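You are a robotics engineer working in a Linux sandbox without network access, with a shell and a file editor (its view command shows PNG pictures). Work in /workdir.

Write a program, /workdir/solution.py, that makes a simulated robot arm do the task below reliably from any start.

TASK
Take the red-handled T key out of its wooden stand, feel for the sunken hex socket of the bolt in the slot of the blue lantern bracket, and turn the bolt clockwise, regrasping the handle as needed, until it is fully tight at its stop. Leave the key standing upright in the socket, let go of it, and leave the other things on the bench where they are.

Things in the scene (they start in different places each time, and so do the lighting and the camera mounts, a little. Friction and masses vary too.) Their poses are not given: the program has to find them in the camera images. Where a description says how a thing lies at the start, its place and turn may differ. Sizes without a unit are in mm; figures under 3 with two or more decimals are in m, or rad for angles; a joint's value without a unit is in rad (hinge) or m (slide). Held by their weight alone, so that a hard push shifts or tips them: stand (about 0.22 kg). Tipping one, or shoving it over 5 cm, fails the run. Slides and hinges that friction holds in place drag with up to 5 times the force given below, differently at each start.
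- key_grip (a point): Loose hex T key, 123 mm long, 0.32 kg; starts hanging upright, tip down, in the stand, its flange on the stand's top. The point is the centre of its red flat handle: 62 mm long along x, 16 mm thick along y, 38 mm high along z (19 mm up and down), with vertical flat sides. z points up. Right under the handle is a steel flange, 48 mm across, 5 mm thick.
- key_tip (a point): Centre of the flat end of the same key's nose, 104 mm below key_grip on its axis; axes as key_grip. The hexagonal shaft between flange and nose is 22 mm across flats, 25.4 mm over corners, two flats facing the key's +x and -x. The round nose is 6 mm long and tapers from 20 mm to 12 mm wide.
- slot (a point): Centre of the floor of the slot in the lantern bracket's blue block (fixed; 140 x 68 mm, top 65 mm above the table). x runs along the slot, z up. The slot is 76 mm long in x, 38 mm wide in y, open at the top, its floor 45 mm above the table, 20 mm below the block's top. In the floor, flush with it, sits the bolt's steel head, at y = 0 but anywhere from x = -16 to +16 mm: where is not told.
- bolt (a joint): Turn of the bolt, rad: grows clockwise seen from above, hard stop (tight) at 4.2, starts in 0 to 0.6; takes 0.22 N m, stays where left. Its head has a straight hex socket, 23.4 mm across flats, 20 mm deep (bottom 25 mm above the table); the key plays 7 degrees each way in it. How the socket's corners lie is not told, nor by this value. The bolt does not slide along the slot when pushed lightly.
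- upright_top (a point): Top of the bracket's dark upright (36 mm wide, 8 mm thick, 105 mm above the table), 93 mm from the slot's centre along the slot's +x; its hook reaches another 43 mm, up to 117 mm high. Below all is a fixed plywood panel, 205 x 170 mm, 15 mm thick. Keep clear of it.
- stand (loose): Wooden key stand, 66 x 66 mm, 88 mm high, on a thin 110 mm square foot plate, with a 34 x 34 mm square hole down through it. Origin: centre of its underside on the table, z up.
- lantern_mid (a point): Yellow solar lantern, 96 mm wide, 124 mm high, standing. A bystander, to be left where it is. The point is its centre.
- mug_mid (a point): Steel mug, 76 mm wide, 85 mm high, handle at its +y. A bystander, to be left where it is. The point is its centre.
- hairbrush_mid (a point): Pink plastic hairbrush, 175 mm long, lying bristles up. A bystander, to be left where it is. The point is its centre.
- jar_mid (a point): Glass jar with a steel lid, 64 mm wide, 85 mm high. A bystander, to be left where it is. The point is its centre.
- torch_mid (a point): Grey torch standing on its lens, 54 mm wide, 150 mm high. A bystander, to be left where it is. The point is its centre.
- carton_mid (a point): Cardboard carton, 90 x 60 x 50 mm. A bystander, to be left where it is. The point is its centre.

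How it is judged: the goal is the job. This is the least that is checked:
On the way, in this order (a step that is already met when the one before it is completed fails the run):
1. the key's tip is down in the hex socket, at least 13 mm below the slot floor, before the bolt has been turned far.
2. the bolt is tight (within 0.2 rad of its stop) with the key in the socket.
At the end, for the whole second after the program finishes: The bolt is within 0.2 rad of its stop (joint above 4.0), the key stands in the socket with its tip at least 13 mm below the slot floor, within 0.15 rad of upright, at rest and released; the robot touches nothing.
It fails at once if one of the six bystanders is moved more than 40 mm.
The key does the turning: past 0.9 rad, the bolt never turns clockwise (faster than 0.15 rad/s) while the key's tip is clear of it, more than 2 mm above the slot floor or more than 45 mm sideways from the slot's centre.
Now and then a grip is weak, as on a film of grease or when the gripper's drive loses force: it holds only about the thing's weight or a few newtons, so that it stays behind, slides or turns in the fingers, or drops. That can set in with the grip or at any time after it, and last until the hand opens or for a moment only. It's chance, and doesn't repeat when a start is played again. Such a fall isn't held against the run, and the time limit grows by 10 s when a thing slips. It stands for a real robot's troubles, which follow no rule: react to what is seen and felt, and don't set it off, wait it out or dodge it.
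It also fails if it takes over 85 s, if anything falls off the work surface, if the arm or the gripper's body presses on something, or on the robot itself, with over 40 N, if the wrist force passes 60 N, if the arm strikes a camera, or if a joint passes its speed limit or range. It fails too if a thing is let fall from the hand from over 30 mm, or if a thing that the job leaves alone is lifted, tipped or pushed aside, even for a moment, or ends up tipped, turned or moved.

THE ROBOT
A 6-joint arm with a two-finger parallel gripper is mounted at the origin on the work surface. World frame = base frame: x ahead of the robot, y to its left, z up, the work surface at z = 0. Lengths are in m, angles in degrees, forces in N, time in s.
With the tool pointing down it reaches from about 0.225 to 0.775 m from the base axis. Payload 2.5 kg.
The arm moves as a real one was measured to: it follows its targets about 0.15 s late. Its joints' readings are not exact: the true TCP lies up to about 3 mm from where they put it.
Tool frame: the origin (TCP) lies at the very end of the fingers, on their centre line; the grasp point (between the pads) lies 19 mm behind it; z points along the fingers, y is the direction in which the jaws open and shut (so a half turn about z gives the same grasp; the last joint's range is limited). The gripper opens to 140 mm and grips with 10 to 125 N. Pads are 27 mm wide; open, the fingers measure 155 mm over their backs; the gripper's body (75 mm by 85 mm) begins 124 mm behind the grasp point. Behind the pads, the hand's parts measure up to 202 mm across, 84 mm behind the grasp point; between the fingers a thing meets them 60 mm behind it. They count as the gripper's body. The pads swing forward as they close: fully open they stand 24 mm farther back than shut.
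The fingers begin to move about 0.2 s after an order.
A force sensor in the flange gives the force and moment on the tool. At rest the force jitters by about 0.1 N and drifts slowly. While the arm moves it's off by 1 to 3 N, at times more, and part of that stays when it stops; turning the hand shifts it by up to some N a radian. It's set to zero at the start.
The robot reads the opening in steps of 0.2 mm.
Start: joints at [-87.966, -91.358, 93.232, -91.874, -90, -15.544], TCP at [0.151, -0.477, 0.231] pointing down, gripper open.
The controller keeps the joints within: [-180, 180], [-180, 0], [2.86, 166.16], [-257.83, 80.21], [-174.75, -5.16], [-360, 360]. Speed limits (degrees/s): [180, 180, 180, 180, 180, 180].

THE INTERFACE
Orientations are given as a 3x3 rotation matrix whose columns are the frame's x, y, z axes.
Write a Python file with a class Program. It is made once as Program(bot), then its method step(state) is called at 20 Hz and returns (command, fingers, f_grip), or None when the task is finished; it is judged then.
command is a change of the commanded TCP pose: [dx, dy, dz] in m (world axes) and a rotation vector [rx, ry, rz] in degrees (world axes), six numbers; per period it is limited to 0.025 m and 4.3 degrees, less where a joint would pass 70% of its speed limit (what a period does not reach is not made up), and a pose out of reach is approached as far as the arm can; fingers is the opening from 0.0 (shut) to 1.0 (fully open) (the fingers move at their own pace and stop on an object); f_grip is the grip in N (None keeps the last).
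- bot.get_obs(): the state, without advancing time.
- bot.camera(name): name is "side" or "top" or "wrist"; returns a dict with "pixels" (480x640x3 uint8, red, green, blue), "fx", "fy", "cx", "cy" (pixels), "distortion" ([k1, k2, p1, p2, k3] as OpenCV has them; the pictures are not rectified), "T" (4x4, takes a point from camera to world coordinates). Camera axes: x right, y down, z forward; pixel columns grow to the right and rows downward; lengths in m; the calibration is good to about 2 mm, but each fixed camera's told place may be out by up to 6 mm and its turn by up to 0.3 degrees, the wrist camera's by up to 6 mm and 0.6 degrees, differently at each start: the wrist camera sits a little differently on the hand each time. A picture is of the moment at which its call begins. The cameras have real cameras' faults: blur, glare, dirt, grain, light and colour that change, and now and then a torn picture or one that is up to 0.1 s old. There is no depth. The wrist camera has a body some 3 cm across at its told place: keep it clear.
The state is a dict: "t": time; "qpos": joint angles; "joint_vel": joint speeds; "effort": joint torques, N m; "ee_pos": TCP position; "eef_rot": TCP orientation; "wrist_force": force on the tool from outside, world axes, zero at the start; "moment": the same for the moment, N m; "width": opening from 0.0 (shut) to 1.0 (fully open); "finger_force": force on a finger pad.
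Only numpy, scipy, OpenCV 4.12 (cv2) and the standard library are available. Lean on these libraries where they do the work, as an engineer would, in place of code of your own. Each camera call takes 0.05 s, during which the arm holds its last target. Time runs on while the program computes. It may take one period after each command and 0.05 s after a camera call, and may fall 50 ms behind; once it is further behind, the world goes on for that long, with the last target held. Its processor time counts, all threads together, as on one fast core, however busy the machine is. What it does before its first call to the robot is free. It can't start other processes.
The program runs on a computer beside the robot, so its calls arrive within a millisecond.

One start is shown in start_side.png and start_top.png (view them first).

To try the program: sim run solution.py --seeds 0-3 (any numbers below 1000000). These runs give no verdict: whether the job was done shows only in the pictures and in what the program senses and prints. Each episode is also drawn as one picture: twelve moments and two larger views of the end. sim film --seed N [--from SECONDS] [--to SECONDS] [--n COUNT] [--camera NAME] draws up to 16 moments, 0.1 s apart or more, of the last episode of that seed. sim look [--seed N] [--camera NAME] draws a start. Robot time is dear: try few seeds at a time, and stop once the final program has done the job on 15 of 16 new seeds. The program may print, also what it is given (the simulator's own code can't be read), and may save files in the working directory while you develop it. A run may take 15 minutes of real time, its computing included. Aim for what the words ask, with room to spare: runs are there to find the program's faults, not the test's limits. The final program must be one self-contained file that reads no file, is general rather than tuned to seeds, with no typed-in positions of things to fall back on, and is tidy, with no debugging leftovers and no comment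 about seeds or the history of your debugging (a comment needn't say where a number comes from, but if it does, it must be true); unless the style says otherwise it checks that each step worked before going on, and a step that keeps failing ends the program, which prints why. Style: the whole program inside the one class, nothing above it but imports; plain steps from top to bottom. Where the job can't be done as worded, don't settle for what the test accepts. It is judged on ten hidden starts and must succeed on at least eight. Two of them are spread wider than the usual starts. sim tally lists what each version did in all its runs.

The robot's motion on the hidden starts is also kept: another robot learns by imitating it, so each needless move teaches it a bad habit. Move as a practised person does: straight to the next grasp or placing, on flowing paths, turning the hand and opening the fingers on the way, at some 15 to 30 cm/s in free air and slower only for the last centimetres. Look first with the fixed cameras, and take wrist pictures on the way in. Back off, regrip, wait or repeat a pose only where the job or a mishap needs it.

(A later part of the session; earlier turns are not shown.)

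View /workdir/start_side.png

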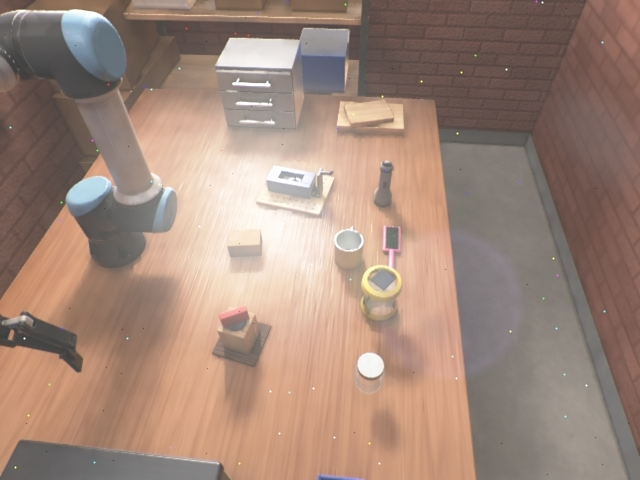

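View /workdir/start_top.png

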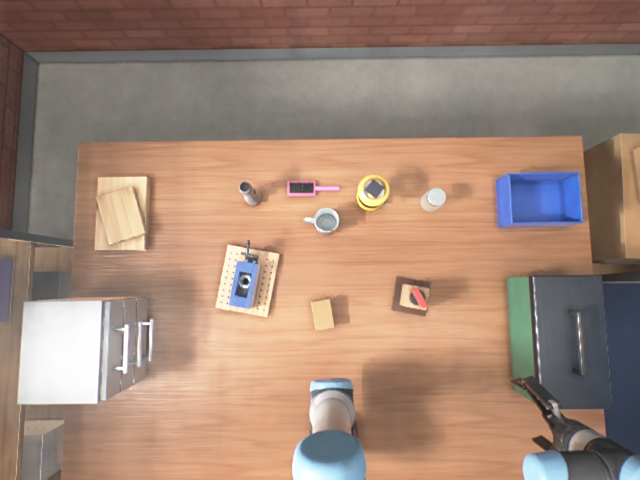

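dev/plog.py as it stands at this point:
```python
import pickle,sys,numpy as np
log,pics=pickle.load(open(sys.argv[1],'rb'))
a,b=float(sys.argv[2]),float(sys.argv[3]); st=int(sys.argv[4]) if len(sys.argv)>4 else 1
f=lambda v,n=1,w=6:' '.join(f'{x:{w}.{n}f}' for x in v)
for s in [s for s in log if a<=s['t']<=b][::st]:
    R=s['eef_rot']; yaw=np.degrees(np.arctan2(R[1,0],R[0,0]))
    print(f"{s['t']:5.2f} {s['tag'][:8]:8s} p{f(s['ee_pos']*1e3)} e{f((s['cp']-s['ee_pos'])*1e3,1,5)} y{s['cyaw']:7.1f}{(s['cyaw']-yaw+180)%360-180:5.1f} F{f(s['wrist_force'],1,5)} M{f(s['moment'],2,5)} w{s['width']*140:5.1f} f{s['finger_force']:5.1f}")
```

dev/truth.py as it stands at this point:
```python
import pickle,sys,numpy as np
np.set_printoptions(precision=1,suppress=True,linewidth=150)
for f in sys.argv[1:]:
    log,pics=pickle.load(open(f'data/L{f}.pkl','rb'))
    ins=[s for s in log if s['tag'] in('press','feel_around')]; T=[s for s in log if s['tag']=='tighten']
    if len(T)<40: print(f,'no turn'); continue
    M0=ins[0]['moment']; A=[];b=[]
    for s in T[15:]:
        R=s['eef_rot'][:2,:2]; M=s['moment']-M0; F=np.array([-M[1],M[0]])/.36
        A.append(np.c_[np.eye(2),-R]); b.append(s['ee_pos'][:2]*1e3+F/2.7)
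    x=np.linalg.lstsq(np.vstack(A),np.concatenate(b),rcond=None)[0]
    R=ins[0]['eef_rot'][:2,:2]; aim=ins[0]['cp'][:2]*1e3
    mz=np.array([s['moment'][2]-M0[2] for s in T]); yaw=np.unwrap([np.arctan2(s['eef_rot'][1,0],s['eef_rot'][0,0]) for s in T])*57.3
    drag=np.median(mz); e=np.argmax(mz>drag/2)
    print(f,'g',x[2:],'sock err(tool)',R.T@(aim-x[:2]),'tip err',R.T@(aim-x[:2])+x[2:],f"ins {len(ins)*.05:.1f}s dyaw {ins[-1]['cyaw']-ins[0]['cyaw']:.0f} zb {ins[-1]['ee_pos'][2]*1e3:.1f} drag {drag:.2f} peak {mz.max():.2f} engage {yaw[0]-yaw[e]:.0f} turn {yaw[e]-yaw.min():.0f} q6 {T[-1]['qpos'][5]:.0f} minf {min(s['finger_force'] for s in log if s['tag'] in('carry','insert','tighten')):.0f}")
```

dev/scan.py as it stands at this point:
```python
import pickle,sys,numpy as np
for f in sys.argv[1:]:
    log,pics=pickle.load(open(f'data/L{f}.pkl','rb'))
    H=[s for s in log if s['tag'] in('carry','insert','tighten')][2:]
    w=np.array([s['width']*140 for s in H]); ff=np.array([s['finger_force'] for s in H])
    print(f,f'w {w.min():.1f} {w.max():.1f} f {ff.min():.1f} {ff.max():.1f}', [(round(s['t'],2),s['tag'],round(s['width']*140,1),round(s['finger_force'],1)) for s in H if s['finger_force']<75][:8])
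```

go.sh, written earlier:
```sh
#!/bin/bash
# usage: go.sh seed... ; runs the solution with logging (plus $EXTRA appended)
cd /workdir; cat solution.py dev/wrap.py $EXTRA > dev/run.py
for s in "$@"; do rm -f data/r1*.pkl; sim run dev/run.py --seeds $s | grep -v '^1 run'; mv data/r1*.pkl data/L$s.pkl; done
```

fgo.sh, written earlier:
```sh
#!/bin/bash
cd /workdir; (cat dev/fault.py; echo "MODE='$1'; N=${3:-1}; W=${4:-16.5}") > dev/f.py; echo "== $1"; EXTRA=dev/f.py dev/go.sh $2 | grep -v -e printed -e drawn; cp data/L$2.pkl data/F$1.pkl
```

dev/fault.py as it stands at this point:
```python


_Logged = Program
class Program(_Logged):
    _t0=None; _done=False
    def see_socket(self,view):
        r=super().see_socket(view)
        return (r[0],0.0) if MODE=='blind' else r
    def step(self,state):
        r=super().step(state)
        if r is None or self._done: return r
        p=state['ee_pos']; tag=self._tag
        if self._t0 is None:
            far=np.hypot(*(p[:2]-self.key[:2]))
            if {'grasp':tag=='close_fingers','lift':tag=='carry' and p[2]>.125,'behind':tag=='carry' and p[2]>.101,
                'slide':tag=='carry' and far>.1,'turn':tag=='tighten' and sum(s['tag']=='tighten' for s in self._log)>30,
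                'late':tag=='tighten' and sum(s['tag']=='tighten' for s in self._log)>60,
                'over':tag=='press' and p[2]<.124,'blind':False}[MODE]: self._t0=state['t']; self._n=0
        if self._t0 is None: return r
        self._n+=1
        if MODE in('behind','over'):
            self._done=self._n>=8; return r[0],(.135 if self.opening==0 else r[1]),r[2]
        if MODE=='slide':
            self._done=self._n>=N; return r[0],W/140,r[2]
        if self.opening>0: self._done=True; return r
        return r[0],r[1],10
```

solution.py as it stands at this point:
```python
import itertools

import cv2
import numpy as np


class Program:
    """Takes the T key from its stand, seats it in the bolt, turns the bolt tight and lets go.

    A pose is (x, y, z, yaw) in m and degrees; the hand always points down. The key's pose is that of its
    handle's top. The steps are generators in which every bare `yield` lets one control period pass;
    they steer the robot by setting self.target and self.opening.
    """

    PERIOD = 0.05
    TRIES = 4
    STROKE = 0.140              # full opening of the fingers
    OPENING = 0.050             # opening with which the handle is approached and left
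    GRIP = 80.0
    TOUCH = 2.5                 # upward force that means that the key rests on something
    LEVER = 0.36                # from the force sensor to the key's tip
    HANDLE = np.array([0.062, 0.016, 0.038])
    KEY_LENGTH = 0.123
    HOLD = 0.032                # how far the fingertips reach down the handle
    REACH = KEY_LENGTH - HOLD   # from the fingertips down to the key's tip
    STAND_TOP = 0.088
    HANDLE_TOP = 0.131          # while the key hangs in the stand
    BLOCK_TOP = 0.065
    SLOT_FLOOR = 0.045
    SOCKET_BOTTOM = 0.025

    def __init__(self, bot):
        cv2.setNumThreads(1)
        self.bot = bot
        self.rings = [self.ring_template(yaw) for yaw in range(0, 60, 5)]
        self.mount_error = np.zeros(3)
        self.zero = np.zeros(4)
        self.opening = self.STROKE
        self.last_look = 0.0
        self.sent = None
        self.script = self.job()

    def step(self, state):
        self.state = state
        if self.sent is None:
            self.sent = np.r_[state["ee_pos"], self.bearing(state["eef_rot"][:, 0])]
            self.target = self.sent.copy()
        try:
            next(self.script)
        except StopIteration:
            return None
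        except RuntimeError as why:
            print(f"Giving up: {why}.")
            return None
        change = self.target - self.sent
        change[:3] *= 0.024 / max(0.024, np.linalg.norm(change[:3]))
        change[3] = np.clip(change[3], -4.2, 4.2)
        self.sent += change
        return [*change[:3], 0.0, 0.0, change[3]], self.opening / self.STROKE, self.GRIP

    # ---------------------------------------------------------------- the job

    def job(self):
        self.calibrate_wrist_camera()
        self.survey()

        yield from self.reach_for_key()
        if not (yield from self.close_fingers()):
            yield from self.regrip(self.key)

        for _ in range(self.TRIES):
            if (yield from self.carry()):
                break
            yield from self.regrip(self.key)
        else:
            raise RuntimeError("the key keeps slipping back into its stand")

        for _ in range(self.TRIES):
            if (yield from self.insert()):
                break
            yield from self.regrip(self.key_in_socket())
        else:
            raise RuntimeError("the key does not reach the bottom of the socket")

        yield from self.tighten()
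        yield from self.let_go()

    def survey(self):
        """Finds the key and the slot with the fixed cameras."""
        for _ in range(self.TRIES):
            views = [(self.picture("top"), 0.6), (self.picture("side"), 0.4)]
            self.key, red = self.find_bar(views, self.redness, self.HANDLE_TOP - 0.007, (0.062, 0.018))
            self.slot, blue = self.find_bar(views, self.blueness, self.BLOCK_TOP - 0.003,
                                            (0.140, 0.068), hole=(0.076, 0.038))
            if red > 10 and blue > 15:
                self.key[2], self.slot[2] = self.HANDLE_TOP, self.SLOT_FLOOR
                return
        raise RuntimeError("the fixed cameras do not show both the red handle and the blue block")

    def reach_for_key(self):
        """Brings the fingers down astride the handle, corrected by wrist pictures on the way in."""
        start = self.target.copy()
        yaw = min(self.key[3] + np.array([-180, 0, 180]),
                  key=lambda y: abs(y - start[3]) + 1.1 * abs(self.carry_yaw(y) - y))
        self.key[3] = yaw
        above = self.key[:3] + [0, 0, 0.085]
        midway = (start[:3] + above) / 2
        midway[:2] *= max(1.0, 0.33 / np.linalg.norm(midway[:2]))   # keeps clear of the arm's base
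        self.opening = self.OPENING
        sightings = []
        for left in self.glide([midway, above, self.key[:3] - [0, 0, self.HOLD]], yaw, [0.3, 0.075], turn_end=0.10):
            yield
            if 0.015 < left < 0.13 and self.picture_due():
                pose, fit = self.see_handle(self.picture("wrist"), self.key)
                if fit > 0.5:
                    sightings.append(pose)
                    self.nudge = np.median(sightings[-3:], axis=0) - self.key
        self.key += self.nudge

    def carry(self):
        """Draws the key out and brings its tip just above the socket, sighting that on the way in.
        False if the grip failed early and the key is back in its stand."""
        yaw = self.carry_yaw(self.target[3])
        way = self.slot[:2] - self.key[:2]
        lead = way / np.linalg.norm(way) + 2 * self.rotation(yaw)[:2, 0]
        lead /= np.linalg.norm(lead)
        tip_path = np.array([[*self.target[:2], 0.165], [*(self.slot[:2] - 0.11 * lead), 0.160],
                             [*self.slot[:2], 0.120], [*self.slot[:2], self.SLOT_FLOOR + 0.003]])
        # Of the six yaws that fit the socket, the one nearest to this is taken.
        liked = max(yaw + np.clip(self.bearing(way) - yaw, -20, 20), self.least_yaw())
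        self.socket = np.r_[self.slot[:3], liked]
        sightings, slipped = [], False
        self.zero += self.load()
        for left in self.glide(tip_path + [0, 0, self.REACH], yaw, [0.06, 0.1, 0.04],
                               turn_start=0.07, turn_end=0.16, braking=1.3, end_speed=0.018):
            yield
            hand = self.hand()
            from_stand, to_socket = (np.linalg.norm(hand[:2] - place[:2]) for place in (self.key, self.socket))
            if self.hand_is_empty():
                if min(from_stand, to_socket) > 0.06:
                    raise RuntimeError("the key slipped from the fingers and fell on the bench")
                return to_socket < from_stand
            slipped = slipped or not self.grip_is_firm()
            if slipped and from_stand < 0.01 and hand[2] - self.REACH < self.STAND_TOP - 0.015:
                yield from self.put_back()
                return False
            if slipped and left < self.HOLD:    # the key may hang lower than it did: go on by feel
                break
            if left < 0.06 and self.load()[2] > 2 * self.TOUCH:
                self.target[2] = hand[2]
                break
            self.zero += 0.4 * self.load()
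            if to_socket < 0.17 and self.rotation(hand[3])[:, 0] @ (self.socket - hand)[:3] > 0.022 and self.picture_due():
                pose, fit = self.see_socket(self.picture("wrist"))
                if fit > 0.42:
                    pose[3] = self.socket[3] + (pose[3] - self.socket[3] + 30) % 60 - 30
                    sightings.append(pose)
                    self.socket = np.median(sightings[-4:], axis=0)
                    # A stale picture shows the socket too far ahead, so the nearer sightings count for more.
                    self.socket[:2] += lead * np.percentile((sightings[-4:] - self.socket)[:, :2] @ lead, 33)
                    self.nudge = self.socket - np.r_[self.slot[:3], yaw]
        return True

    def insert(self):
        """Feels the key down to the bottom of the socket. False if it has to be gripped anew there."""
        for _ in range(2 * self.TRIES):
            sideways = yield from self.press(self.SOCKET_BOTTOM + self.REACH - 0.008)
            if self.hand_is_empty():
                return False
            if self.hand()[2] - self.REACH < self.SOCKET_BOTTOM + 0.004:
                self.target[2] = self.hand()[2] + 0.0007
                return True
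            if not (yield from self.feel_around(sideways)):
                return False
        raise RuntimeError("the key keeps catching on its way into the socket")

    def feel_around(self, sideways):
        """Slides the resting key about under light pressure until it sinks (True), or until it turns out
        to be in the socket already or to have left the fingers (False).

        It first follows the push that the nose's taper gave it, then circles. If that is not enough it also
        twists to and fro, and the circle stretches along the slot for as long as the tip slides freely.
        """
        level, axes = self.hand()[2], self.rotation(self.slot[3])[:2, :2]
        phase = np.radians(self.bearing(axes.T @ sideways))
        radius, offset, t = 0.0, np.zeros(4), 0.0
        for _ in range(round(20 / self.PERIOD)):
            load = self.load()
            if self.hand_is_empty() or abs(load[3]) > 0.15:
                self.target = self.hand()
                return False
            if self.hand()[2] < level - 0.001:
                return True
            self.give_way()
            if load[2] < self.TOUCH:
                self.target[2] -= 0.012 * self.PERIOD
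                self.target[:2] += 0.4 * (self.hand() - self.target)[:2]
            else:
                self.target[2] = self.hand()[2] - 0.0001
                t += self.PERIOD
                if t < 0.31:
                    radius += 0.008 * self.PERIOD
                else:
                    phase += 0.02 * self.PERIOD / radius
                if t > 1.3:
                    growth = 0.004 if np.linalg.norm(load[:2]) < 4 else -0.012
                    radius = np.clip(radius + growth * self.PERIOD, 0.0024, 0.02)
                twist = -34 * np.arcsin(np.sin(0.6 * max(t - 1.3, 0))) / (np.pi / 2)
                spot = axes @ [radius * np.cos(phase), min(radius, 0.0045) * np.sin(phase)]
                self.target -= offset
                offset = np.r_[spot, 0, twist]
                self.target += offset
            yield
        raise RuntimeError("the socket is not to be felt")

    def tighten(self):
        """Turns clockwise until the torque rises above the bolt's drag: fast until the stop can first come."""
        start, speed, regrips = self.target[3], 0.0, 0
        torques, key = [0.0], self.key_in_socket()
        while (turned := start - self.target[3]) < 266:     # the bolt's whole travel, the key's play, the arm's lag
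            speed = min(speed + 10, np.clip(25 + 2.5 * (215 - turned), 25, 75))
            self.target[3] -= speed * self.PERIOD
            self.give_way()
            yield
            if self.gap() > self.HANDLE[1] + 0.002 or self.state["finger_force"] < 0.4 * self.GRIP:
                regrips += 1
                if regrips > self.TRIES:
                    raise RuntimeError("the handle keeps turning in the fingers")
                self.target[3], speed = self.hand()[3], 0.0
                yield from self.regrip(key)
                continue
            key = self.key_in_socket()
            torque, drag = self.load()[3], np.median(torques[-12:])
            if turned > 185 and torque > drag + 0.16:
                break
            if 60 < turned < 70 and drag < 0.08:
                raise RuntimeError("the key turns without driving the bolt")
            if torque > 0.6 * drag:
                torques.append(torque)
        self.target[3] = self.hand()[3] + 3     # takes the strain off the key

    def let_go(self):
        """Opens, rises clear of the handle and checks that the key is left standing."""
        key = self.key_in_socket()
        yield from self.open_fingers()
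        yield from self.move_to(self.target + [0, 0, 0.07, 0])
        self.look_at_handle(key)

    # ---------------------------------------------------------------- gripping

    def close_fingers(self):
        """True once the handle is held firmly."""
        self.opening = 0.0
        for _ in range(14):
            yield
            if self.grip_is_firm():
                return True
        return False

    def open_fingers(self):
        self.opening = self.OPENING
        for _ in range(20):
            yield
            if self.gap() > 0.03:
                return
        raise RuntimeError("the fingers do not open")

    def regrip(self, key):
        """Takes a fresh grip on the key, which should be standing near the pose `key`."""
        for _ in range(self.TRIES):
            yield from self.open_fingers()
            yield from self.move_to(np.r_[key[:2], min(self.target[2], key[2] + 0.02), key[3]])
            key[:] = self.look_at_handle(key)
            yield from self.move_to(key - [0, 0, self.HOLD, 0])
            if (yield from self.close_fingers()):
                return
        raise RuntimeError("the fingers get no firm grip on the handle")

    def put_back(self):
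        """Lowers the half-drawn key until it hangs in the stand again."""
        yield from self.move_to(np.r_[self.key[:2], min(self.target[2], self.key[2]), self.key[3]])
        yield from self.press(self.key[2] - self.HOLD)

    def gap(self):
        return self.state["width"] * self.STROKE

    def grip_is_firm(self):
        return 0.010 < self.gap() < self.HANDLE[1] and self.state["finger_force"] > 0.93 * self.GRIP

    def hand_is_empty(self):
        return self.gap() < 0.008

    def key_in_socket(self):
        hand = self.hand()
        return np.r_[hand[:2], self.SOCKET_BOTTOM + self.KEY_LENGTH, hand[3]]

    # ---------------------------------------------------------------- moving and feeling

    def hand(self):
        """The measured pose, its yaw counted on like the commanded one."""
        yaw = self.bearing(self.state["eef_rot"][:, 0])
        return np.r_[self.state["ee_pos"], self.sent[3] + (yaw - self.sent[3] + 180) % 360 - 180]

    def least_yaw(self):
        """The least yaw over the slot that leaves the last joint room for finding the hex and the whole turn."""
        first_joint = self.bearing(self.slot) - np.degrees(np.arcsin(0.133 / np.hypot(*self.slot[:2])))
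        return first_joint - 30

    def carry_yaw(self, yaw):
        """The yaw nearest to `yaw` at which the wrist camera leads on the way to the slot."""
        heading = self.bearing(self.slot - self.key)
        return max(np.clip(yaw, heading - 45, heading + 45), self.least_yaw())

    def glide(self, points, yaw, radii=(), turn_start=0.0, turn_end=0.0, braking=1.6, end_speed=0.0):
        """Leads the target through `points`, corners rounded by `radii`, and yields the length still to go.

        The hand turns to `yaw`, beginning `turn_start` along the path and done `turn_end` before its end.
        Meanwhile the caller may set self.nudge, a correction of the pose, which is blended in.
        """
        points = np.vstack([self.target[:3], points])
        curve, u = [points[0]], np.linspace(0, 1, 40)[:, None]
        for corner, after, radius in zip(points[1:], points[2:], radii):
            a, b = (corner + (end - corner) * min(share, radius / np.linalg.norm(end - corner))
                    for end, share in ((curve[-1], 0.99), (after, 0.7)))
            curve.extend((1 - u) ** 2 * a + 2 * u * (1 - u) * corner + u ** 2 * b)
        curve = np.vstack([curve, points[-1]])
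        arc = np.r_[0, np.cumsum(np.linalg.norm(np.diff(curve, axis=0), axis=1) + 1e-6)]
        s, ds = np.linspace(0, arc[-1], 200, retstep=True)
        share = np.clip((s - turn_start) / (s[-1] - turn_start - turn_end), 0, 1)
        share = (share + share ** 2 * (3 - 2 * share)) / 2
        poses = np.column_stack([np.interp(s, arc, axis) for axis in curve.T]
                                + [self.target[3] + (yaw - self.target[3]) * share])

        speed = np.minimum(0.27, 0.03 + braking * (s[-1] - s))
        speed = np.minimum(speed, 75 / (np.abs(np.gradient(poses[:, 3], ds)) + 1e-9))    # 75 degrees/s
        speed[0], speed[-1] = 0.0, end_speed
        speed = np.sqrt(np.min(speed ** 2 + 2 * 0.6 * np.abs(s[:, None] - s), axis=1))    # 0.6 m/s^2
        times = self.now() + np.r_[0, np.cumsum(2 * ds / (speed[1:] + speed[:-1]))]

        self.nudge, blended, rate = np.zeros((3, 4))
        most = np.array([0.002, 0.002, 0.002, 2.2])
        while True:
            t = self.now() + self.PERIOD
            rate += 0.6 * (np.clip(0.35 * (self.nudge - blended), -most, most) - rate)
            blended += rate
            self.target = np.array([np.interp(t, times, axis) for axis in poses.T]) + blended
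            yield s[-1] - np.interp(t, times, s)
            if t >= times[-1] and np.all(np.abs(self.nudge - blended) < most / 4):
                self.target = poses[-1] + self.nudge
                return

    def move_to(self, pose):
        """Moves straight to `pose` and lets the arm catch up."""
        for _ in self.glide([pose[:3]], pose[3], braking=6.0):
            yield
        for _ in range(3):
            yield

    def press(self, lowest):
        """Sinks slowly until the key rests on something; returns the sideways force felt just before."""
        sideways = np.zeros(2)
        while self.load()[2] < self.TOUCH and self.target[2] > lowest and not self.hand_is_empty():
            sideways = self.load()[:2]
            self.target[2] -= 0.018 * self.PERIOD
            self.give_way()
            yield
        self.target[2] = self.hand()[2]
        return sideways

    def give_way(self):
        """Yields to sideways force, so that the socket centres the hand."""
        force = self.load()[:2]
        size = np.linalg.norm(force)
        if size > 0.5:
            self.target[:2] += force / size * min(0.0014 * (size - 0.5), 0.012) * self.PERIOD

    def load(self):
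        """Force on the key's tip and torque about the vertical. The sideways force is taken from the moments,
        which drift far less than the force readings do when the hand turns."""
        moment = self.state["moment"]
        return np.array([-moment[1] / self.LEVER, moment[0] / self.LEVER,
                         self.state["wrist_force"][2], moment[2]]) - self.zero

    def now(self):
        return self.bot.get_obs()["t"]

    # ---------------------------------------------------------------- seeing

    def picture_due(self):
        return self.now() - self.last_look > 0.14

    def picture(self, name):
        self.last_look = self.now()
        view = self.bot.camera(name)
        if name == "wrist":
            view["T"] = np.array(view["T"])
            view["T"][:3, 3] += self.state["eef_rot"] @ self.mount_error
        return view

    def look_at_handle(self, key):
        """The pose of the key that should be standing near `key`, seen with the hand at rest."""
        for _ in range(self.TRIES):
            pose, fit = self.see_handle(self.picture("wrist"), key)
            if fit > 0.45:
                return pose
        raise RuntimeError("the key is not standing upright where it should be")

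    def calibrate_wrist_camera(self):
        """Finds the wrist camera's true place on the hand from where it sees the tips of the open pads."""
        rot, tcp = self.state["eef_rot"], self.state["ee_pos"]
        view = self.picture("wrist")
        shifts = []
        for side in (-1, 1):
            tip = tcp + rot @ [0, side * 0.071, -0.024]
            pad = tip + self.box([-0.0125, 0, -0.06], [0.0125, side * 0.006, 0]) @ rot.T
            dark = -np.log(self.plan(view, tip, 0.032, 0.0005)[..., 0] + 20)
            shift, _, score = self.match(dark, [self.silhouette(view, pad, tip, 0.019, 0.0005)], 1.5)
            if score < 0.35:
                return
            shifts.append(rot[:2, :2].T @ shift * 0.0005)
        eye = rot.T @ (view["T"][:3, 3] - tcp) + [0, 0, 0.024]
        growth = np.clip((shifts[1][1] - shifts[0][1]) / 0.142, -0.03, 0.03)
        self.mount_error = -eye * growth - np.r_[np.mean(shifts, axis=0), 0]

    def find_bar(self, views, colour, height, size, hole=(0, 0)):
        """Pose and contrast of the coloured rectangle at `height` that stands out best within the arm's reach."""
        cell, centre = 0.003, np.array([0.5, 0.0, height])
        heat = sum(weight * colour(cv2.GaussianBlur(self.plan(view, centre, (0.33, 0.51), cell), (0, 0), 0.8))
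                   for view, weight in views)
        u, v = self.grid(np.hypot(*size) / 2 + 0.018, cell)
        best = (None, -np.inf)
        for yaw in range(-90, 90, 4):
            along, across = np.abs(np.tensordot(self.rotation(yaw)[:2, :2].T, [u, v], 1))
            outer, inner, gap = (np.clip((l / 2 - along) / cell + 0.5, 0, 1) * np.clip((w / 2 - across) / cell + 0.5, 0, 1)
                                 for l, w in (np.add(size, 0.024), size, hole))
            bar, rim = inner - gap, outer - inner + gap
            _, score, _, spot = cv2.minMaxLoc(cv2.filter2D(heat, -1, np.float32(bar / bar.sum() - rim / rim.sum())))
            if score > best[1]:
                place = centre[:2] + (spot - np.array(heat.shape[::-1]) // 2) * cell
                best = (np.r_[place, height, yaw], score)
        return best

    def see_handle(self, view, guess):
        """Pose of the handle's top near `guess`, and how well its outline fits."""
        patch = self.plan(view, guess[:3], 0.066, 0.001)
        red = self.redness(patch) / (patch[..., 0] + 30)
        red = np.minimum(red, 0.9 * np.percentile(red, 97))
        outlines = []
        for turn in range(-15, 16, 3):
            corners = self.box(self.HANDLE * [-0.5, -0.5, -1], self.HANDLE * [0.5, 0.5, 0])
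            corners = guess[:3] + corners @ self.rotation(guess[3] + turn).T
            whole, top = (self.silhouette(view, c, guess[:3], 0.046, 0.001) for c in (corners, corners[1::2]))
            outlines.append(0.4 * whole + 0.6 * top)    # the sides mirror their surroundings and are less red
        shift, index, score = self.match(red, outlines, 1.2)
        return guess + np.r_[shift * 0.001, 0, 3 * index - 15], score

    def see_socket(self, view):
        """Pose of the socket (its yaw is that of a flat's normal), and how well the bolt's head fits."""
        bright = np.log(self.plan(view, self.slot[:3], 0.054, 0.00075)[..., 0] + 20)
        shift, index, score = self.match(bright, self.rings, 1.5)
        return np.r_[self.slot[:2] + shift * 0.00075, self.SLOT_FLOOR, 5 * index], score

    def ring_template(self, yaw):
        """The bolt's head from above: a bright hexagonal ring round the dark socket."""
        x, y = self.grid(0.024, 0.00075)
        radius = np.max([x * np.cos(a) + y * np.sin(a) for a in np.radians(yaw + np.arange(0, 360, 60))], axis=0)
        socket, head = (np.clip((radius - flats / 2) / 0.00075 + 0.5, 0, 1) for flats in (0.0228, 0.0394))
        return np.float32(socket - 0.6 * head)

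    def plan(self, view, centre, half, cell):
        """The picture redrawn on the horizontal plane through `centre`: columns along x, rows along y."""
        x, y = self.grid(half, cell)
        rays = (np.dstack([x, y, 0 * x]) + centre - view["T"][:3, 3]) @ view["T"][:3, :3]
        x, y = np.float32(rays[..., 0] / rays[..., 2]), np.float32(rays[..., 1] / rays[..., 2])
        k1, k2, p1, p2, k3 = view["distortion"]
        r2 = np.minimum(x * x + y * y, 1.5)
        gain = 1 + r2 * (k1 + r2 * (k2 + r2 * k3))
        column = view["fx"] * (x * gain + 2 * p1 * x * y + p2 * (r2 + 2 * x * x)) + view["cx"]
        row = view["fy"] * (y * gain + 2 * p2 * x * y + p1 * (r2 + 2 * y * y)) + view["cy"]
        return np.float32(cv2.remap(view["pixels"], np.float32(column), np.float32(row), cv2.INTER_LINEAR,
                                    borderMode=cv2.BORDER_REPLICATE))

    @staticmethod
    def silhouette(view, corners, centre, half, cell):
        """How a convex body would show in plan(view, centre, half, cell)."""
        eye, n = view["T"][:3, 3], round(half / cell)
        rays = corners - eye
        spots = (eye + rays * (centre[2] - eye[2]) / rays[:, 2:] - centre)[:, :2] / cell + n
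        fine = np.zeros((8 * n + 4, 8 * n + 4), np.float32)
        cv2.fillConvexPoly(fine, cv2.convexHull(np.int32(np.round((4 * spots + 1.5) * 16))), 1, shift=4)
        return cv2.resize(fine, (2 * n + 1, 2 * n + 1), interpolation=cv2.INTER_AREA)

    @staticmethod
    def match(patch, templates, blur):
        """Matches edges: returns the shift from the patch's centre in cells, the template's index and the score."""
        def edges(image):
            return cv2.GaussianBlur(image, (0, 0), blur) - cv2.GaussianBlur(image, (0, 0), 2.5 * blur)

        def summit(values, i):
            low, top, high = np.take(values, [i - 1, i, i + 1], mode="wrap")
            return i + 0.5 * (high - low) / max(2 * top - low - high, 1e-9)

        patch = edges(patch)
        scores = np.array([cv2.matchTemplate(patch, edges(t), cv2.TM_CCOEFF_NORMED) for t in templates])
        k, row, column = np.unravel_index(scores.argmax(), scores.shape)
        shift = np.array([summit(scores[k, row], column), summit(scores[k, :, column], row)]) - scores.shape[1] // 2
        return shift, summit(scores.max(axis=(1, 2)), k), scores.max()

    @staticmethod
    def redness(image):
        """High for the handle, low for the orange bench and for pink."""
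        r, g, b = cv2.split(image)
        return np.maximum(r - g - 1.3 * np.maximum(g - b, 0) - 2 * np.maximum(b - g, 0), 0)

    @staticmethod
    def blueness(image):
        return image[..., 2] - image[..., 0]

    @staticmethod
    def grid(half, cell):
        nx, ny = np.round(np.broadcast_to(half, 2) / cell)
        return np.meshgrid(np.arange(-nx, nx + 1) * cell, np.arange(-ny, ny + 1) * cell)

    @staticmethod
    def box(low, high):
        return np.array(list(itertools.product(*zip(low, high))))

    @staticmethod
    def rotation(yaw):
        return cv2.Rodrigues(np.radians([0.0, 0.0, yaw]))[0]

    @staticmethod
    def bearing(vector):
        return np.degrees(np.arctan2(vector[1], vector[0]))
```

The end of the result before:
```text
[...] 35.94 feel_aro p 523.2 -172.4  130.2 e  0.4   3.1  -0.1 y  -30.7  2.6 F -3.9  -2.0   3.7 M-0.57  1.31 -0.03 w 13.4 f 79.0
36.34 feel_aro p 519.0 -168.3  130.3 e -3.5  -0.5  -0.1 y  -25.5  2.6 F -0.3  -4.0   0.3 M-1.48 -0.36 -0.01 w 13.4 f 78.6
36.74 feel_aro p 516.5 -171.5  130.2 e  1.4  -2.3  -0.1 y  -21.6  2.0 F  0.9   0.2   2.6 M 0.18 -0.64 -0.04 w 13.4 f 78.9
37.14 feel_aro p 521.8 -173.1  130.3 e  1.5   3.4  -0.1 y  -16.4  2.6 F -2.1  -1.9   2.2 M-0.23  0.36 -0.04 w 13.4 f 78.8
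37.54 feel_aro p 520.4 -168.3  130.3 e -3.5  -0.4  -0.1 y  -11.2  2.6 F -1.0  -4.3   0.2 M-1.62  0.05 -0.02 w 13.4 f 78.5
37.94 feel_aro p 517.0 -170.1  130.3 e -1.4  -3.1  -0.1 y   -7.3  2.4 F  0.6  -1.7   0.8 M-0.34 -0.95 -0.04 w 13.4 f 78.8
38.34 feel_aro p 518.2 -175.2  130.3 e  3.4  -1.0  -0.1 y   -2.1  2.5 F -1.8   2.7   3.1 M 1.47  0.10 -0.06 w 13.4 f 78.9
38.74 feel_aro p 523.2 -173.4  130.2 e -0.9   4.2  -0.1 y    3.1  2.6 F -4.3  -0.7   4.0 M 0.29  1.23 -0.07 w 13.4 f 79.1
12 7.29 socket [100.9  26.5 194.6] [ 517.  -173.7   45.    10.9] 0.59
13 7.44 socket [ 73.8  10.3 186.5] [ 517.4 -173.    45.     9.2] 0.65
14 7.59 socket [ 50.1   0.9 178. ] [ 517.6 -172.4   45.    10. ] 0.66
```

```bash
cd /workdir; python - <<'E'
s=open('solution.py').read()
def rep(a,b):
    global s
    assert s.count(a)==1,a
    s=s.replace(a,b)
a=s.index('    def feel_around'); b=s.index('    def tighten')
s=s[:a]+'''    def feel_around(self, sideways):
        """Slides the resting key about under light pressure until it sinks (True), or until it turns out
        to be in the socket already or to have left the fingers (False).

        It follows the push that the nose's taper gave it, then makes a small circle. If that is not enough
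        the circle pulses, the hand twists to and fro, and a key that is still high sweeps along the slot.
        """
        level, along = self.hand()[2], self.rotation(self.slot[3])[:2, 0]
        high = level - self.REACH > self.SLOT_FLOOR - 0.003
        t, sweep, heading, offset = 0.0, 0.0, 1, np.zeros(4)
        for _ in range(round(20 / self.PERIOD)):
            load = self.load()
            if self.hand_is_empty() or abs(load[3]) > 0.15:
                self.target = self.hand()
                return False
            if self.hand()[2] < level - 0.001:
                return True
            self.give_way()
            if load[2] < self.TOUCH:
                self.target[2] -= 0.012 * self.PERIOD
                self.target[:2] += 0.4 * (self.hand() - self.target)[:2]
            else:
                t += self.PERIOD
                late = max(t - 1.2, 0)
                if high and late:
                    if heading * sweep > 0.022 or heading * load[:2] @ along < -4:
                        heading = -heading
                    sweep += heading * 0.012 * self.PERIOD
                radius = min(0.008 * t, 0.0024) * abs(np.cos(3 * late))
                spot = radius * self.rotation(self.bearing(sideways) + 470 * max(t - 0.3, 0))[:2, 0]
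                twist = -34 * np.arcsin(np.sin(0.55 * late)) / (np.pi / 2)
                before, offset = offset, np.r_[spot + sweep * along, 0, twist]
                self.target += offset - before
                self.target[2] = self.hand()[2] - 0.0001
            yield
        raise RuntimeError("the socket is not to be felt")

'''+s[b:]
rep('''        change = self.target - self.sent
        change[:3] *= 0.024 / max(0.024, np.linalg.norm(change[:3]))
        change[3] = np.clip(change[3], -4.2, 4.2)
''','''        # The change stays within the controller's limits, so that self.sent is what the arm is really told.
        change = self.target - self.sent
        change[:3] *= 0.018 / max(0.018, np.linalg.norm(change[:3]))
        swing = self.base_angle(self.sent + change) - self.base_angle(self.sent)
        change[3] = np.clip(change[3], max(-4.2, swing - 6), min(4.2, swing + 6))
''')
rep('''        first_joint = self.bearing(self.slot) - np.degrees(np.arcsin(0.133 / np.hypot(*self.slot[:2])))
        return first_joint - 30
''','''        return self.base_angle(self.slot) - 30
''')
rep('''    def least_yaw(self):''','''    def base_angle(self, pose):
        """The first joint's angle with the hand at `pose`; the last joint's is this less the yaw."""
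        return self.bearing(pose) - np.degrees(np.arcsin(self.WRIST_OFFSET / np.hypot(*pose[:2])))

    def least_yaw(self):''')
rep('''    HANDLE = np''','''    WRIST_OFFSET = 0.133        # of the hand, sideways from the plane of the arm
    HANDLE = np''')
rep('''            if self.gap() > self.HANDLE[1] + 0.002 or self.state["finger_force"] < 0.4 * self.GRIP:
''','''            prised_open = self.gap() > self.HANDLE[1] + 0.002 or self.state["finger_force"] < 0.4 * self.GRIP
            if prised_open or self.hand_is_empty():
''')
open('solution.py','w').write(s)
f=open('dev/fault.py').read()
f=f.replace('''        r=super().step(state)
''','''        if MODE=='lift' and self._t0 is not None and not self._done: state=dict(state,finger_force=state['finger_force']*.88)
        r=super().step(state)
''').replace("p[2]>.125","p[2]>.14")
open('dev/fault.py','w').write(f)
E
dev/fgo.sh lift 13; dev/fgo.sh blind 17; dev/fgo.sh blind 19; dev/fgo.sh over 20; dev/fgo.sh slide 21 1 16.0; python dev/plog.py data/Flift.pkl 4.6 9 3
```

```text
== lift
seed 13: ran (21.09 s, 0.24 s of it while the program computed)
  peaks (forces smoothed over 0.04 s; joint_speed as a share of its limit): {'wrist_N': 24.76, 'joint_speed': 0.41}
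    reach_for_key@0.0 close_fingers@3.8 carry@4.2 move_to@4.8 press@5.7 open_fingers@5.9 move_to@6.2 close_fingers@7.1 carry@7.5 press@11.3 feel_around@11.9 press@13.3 tighten@14.1 open_fingers@18.4 move_to@18.7 job@19.6
== blind
seed 17: ran (28.12 s, 0.23 s of it while the program computed)
  peaks (forces smoothed over 0.04 s; joint_speed as a share of its limit): {'wrist_N': 21.34, 'joint_speed': 0.41}
    reach_for_key@0.0 close_fingers@4.7 carry@5.1 press@8.6 feel_around@8.9 press@11.8 feel_around@12.0 press@12.3 feel_around@12.3 press@20.0 tighten@20.8 open_fingers@25.4 move_to@25.7 job@26.6
== blind
seed 19: ran (18.17 s, 0.28 s of it while the program computed)
  peaks (forces smoothed over 0.04 s; joint_speed as a share of its limit): {'wrist_N': 18.51, 'joint_speed': 0.41}
    reach_for_key@0.0 close_fingers@3.0 carry@3.4 press@7.6 feel_around@8.3 press@10.5 tighten@11.2 open_fingers@15.5 move_to@15.8 job@16.7
== over
seed 20: ran (18.59 s, 0.19 s of it while the program computed)
  peaks (forces smoothed over 0.04 s; joint_speed as a share of its limit): {'wrist_N': 8.75, 'joint_speed': 0.41}
    reach_for_key@0.0 close_fingers@3.6 carry@4.0 press@7.9 feel_around@8.5 press@8.6 feel_around@8.7 press@10.1 tighten@10.7 open_fingers@10.7 move_to@11.0 close_fingers@11.6 tighten@12.0 open_fingers@15.9 move_to@16.2 job@17.1
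== slide
seed 21: ran (19.02 s, 0.33 s of it while the program computed)
  peaks (forces smoothed over 0.04 s; joint_speed as a share of its limit): {'wrist_N': 15.54, 'joint_speed': 0.41}
    reach_for_key@0.0 close_fingers@4.7 carry@5.1 press@8.0 feel_around@10.4 press@11.5 tighten@12.3 open_fingers@16.3 move_to@16.6 job@17.5
 4.64 carry    p 567.5 -171.3  128.3 e  0.2  -0.1  44.9 y  -44.5  0.5 F  0.4  -0.6  -5.2 M-0.02 -0.02  0.02 w 13.4 f 78.5
 4.79 move_to  p 567.8 -171.5  161.6 e -0.2   0.2  37.8 y  -40.6  3.8 F -0.6  -1.2  -3.7 M-0.02 -0.01  0.01 w 13.4 f 68.3
 4.94 move_to  p 568.3 -171.8  191.7 e -0.7   0.4  -3.5 y  -41.2  0.4 F -0.0  -1.5  -1.1 M-0.01 -0.02  0.02 w 13.4 f 68.4
 5.09 move_to  p 567.8 -171.5  189.9 e -0.2   0.1 -26.2 y  -43.0 -1.8 F  0.9  -2.2  -1.7 M 0.01  0.01  0.02 w 13.4 f 68.4
 5.24 move_to  p 567.8 -171.5  170.6 e -0.1   0.0 -28.3 y  -44.5 -2.0 F  0.3  -0.4  -2.8 M-0.01  0.00  0.02 w 13.4 f 68.4
 5.39 move_to  p 567.5 -171.4  148.6 e  0.2  -0.1 -16.0 y  -45.0 -1.0 F  0.2  -1.9  -3.8 M 0.00 -0.00  0.01 w 13.4 f 68.4
 5.54 move_to  p 567.4 -171.3  135.7 e  0.3  -0.2  -4.7 y  -45.1 -0.3 F  0.5  -0.8  -3.0 M 0.00 -0.00  0.01 w 13.4 f 68.4
 5.69 press    p 567.4 -171.3  131.4 e  0.3  -0.1  -1.3 y  -45.1 -0.0 F  0.4  -0.9  -3.2 M 0.01  0.00  0.01 w 13.4 f 68.4
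 5.84 press    p 567.5 -171.4  130.2 e  0.2  -0.1  -2.8 y  -45.1 -0.0 F  0.6  -0.6  -2.3 M 0.01  0.00  0.01 w 13.4 f 68.4
 5.99 open_fin p 567.4 -171.3  128.3 e  0.3  -0.1   1.2 y  -45.1 -0.0 F  0.1  -0.5  -3.1 M 0.02  0.03  0.01 w 13.4 f 77.9
 6.14 open_fin p 567.6 -171.4  129.1 e  0.1  -0.1   0.4 y  -45.1  0.0 F  0.2  -0.4   0.3 M 0.00 -0.01  0.01 w 23.3 f  0.0
 6.29 move_to  p 567.7 -171.5  129.5 e  0.0   0.0   0.0 y  -45.1  0.0 F  0.1  -0.5   0.2 M 0.01  0.00  0.01 w 49.8 f  0.0
 6.49 move_to  p 567.7 -171.5  129.5 e -0.2  -0.2  -3.0 y  -44.9  0.2 F  0.2  -0.7   0.7 M 0.01  0.01  0.00 w 50.1 f  0.0
 6.64 move_to  p 567.6 -171.7  127.2 e -1.1  -1.1 -15.6 y  -43.0  1.8 F  0.1  -0.7   0.6 M 0.01  0.01  0.01 w 50.1 f  0.0
 6.79 move_to  p 567.0 -172.5  116.2 e -1.1  -1.0 -15.0 y  -41.8  1.7 F  1.4  -1.4   0.4 M-0.00  0.00  0.02 w 50.1 f  0.0
 6.94 move_to  p 566.0 -173.2  104.5 e -0.3  -0.4  -5.5 y  -41.7  0.6 F -0.3  -0.1  -0.7 M 0.01  0.01  0.00 w 50.1 f  0.0
 7.09 close_fi p 565.7 -173.5   99.9 e  0.0  -0.1  -0.9 y  -41.7  0.1 F  0.6  -1.3  -0.0 M 0.01  0.01  0.01 w 50.1 f  0.0
 7.24 close_fi p 565.7 -173.6   99.1 e  0.0  -0.0  -0.1 y  -41.7  0.0 F  0.8  -1.1   0.5 M 0.01  0.01  0.01 w 50.1 f  0.0
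 7.39 close_fi p 565.8 -173.7   99.0 e  0.0   0.0  -0.0 y  -41.7  0.0 F  0.6  -1.1   0.5 M 0.01  0.01  0.01 w 27.7 f  0.0
 7.54 carry    p 566.0 -173.7   99.3 e -0.2   0.1   2.9 y  -41.7 -0.0 F  1.5  -0.8   3.1 M 0.04 -0.13  0.01 w 13.4 f 79.3
 7.69 carry    p 565.4 -173.5  101.2 e  0.3  -0.2  16.6 y  -41.7  0.0 F  0.6  -0.9  -3.8 M-0.01  0.00  0.00 w 13.4 f 78.6
 7.84 carry    p 565.4 -173.5  113.1 e  0.3  -0.2  33.9 y  -41.7  0.0 F  1.0  -0.4  -4.5 M-0.01 -0.02  0.01 w 13.4 f 78.6
 7.99 carry    p 565.6 -173.6  138.2 e  0.1  -0.1  48.6 y  -39.4  2.3 F  0.8  -2.1  -4.4 M-0.02 -0.02  0.02 w 13.4 f 78.6
 8.14 carry    p 566.0 -173.7  174.5 e -2.9   4.8  52.0 y  -32.7  7.3 F  1.3  -1.4  -3.7 M-0.03 -0.03  0.01 w 13.4 f 78.6
 8.29 carry    p 564.0 -170.2  213.6 e-15.4  27.0  38.5 y  -24.1 10.4 F  0.9  -2.3  -3.7 M-0.27 -0.16  0.01 w 13.4 f 78.6
 8.44 carry    p 553.1 -150.5  243.3 e-24.1  42.4  11.8 y  -14.1 12.5 F  3.1  -1.6  -1.1 M-0.19 -0.10  0.03 w 13.4 f 78.6
 8.59 carry    p 535.1 -118.3  253.2 e-26.0  45.4   1.3 y   -3.2 13.9 F  1.2  -2.0  -3.6 M-0.03 -0.02  0.06 w 13.4 f 78.6
 8.74 carry    p 515.5  -83.3  254.4 e-25.7  45.0  -0.4 y    8.1 14.6 F  1.7  -3.8  -2.0 M 0.00  0.00  0.07 w 13.4 f 78.6
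 8.89 carry    p 496.0  -48.5  254.1 e-25.4  44.4  -0.6 y   19.3 14.7 F  0.4  -4.1  -2.5 M 0.00  0.00  0.09 w 13.4 f 78.6
```

```bash
cd /workdir; python - <<'E'
s=open('solution.py').read()
def rep(a,b):
    global s
    assert s.count(a)==1,a
    s=s.replace(a,b)
rep('''        yield from self.press(self.key[2] - self.HOLD)
''','''        self.zero += self.load()
        yield from self.press(self.key[2] - self.HOLD)
''')
open('solution.py','w').write(s)
E
dev/fgo.sh lift 22; python dev/plog.py data/Flift.pkl 4.9 8 6; dev/go.sh 23 24 28 31 33 34 38 39 | grep -v -e printed -e drawn; python dev/truth.py 23 24 28 31 33 34 38 39; python dev/scan.py 23 24 28 31 33 34 38 39
```

```text
== lift
seed 22: ran (22.13 s, 0.23 s of it while the program computed)
  peaks (forces smoothed over 0.04 s; joint_speed as a share of its limit): {'wrist_N': 15.06, 'joint_speed': 0.41}
    reach_for_key@0.0 close_fingers@3.3 carry@3.7 move_to@4.3 press@5.2 open_fingers@7.0 move_to@7.3 close_fingers@7.8 carry@8.2 press@12.8 feel_around@13.4 press@14.9 tighten@15.6 open_fingers@19.4 move_to@19.7 job@20.6
 4.93 move_to  p 468.2 -313.8  143.3 e  0.2  -0.2 -12.0 y   24.1 -0.1 F  2.2   0.8  -4.1 M 0.02 -0.06 -0.07 w 13.4 f 68.4
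 5.23 press    p 468.2 -313.8  131.1 e  0.2  -0.2  -1.9 y   24.1 -0.0 F  2.0   0.1  -2.9 M 0.01 -0.05 -0.08 w 13.4 f 68.4
 5.53 press    p 468.3 -313.8  127.0 e  0.1  -0.1  -3.2 y   24.1  0.0 F  2.4   0.1  -2.2 M 0.01 -0.06 -0.07 w 13.4 f 68.4
 5.83 press    p 468.3 -313.8  121.6 e  0.1  -0.2  -3.2 y   24.1  0.0 F  2.5  -0.5  -2.7 M 0.00 -0.06 -0.08 w 13.4 f 68.4
 6.13 press    p 468.3 -313.8  116.2 e  0.1  -0.2  -3.2 y   24.1  0.0 F  1.8  -0.3  -2.7 M 0.01 -0.05 -0.08 w 13.4 f 68.4
 6.43 press    p 468.3 -313.8  110.8 e  0.1  -0.2  -3.2 y   24.1  0.0 F  1.9   0.1  -2.6 M 0.01 -0.06 -0.08 w 13.4 f 68.4
 6.73 press    p 468.3 -313.8  105.4 e  0.2  -0.2  -3.2 y   24.1  0.0 F  2.4  -0.3  -2.4 M 0.01 -0.05 -0.07 w 13.4 f 68.4
 7.03 open_fin p 468.3 -313.8  100.1 e  0.2  -0.2   0.9 y   24.1  0.0 F  2.2  -0.2  -3.1 M-0.00 -0.08 -0.08 w 13.4 f 77.9
 7.33 move_to  p 468.4 -314.0  100.9 e -0.0   0.0   0.1 y   24.1  0.0 F  2.0  -0.2   0.4 M 0.00 -0.05 -0.07 w 47.9 f  0.0
 7.68 move_to  p 468.1 -314.1  100.5 e -1.0  -0.3  -1.5 y   24.4  0.2 F  1.9  -0.2   0.3 M-0.00 -0.05 -0.07 w 50.1 f  0.0
 7.98 close_fi p 467.1 -314.5   99.0 e -0.0  -0.0  -0.0 y   24.4  0.0 F  2.0   0.2   0.3 M 0.01 -0.04 -0.07 w 50.1 f  0.0
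seed 23: ran (19.07 s, 0.23 s of it while the program computed)
  peaks (forces smoothed over 0.04 s; joint_speed as a share of its limit): {'wrist_N': 20.18, 'joint_speed': 0.41}
    reach_for_key@0.0 close_fingers@4.9 carry@5.3 press@9.1 feel_around@9.8 press@11.2 tighten@12.0 open_fingers@16.4 move_to@16.7 job@17.6
seed 24: ran (17.27 s, 0.23 s of it while the program computed)
  peaks (forces smoothed over 0.04 s; joint_speed as a share of its limit): {'wrist_N': 25.86, 'joint_speed': 0.41}
    reach_for_key@0.0 close_fingers@3.1 carry@3.5 press@7.6 feel_around@8.2 press@9.6 tighten@10.5 open_fingers@14.5 move_to@14.8 job@15.7
seed 28: ran (17.67 s, 0.17 s of it while the program computed)
  peaks (forces smoothed over 0.04 s; joint_speed as a share of its limit): {'wrist_N': 21.67, 'joint_speed': 0.57}
    reach_for_key@0.0 close_fingers@5.0 carry@5.4 press@8.8 feel_around@9.5 press@9.6 tighten@10.5 open_fingers@15.0 move_to@15.3 job@16.2
seed 31: ran (18.69 s, 0.34 s of it while the program computed)
  peaks (forces smoothed over 0.04 s; joint_speed as a share of its limit): {'wrist_N': 20.28, 'joint_speed': 0.41}
    reach_for_key@0.0 close_fingers@3.7 carry@4.1 press@8.2 feel_around@8.9 press@10.5 tighten@11.2 open_fingers@16.0 move_to@16.3 job@17.2
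seed 33: ran (16.82 s, 0.28 s of it while the program computed)
  peaks (forces smoothed over 0.04 s; joint_speed as a share of its limit): {'wrist_N': 19.14, 'joint_speed': 0.41}
    reach_for_key@0.0 close_fingers@3.7 carry@4.1 press@7.5 feel_around@8.0 press@9.2 tighten@10.1 open_fingers@14.1 move_to@14.4 job@15.3
seed 34: ran (17.76 s, 0.26 s of it while the program computed)
  peaks (forces smoothed over 0.04 s; joint_speed as a share of its limit): {'wrist_N': 12.21, 'joint_speed': 0.41}
    reach_for_key@0.0 close_fingers@5.0 carry@5.4 press@9.5 feel_around@10.1 press@10.8 tighten@11.6 open_fingers@15.1 move_to@15.4 job@16.3
seed 38: ran (17.17 s, 0.27 s of it while the program computed)
  peaks (forces smoothed over 0.04 s; joint_speed as a share of its limit): {'wrist_N': 14.31, 'joint_speed': 0.41}
    reach_for_key@0.0 close_fingers@4.5 carry@4.9 press@8.5 feel_around@9.1 press@9.7 tighten@10.4 open_fingers@14.5 move_to@14.8 job@15.7
seed 39: ran (17.31 s, 0.26 s of it while the program computed)
  peaks (forces smoothed over 0.04 s; joint_speed as a share of its limit): {'wrist_N': 19.51, 'joint_speed': 0.41}
    reach_for_key@0.0 close_fingers@3.5 carry@3.9 press@7.5 feel_around@8.1 press@9.4 tighten@10.3 open_fingers@14.6 move_to@14.9 job@15.8
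23 g [-0.6 -0.4] sock err(tool) [-2.5  0.6] tip err [-3.1  0.3] ins 2.9s dyaw 0 zb 116.2 drag 0.50 peak 0.69 engage 11 turn 228 q6 242 minf 78
24 g [-0.8 -0.3] sock err(tool) [ 5.1 -3.5] tip err [ 4.3 -3.8] ins 2.9s dyaw 0 zb 116.3 drag 0.18 peak 0.32 engage 11 turn 220 q6 193 minf 78
28 g [-1.9 -0.3] sock err(tool) [1.9 0.8] tip err [0.  0.4] ins 1.7s dyaw 0 zb 116.1 drag 1.01 peak 1.16 engage 11 turn 232 q6 290 minf 79
31 g [0.3 0.3] sock err(tool) [ 3.7 -0.8] tip err [ 4.  -0.5] ins 3.1s dyaw -1 zb 115.8 drag 0.59 peak 0.65 engage 11 turn 238 q6 208 minf 79
33 g [-0.1  0.1] sock err(tool) [ 4.5 -2.9] tip err [ 4.3 -2.8] ins 2.6s dyaw 0 zb 116.6 drag 0.96 peak 1.00 engage 15 turn 216 q6 183 minf 78
34 g [-0.4 -0.4] sock err(tool) [-0.3  1.9] tip err [-0.8  1.5] ins 2.1s dyaw 0 zb 117.6 drag 0.49 peak 0.57 engage 11 turn 207 q6 248 minf 78
38 g [-0.8 -0.1] sock err(tool) [-0.7  0.6] tip err [-1.4  0.5] ins 2.0s dyaw 0 zb 116.8 drag 0.37 peak 0.41 engage 9 turn 223 q6 256 minf 79
39 g [0.3 0.2] sock err(tool) [ 3.2 -2. ] tip err [ 3.5 -1.7] ins 2.8s dyaw 0 zb 117.1 drag 1.00 peak 1.07 engage 11 turn 228 q6 174 minf 78
23 w 13.4 13.4 f 78.5 81.5 []
24 w 13.4 13.4 f 78.1 81.7 []
28 w 13.4 13.4 f 78.6 81.7 []
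31 w 13.4 13.4 f 78.9 81.9 []
33 w 13.4 13.4 f 78.3 81.2 []
34 w 13.1 13.4 f 78.0 80.1 []
38 w 13.4 13.4 f 78.6 80.9 []
39 w 13.1 13.1 f 77.9 80.9 []
```

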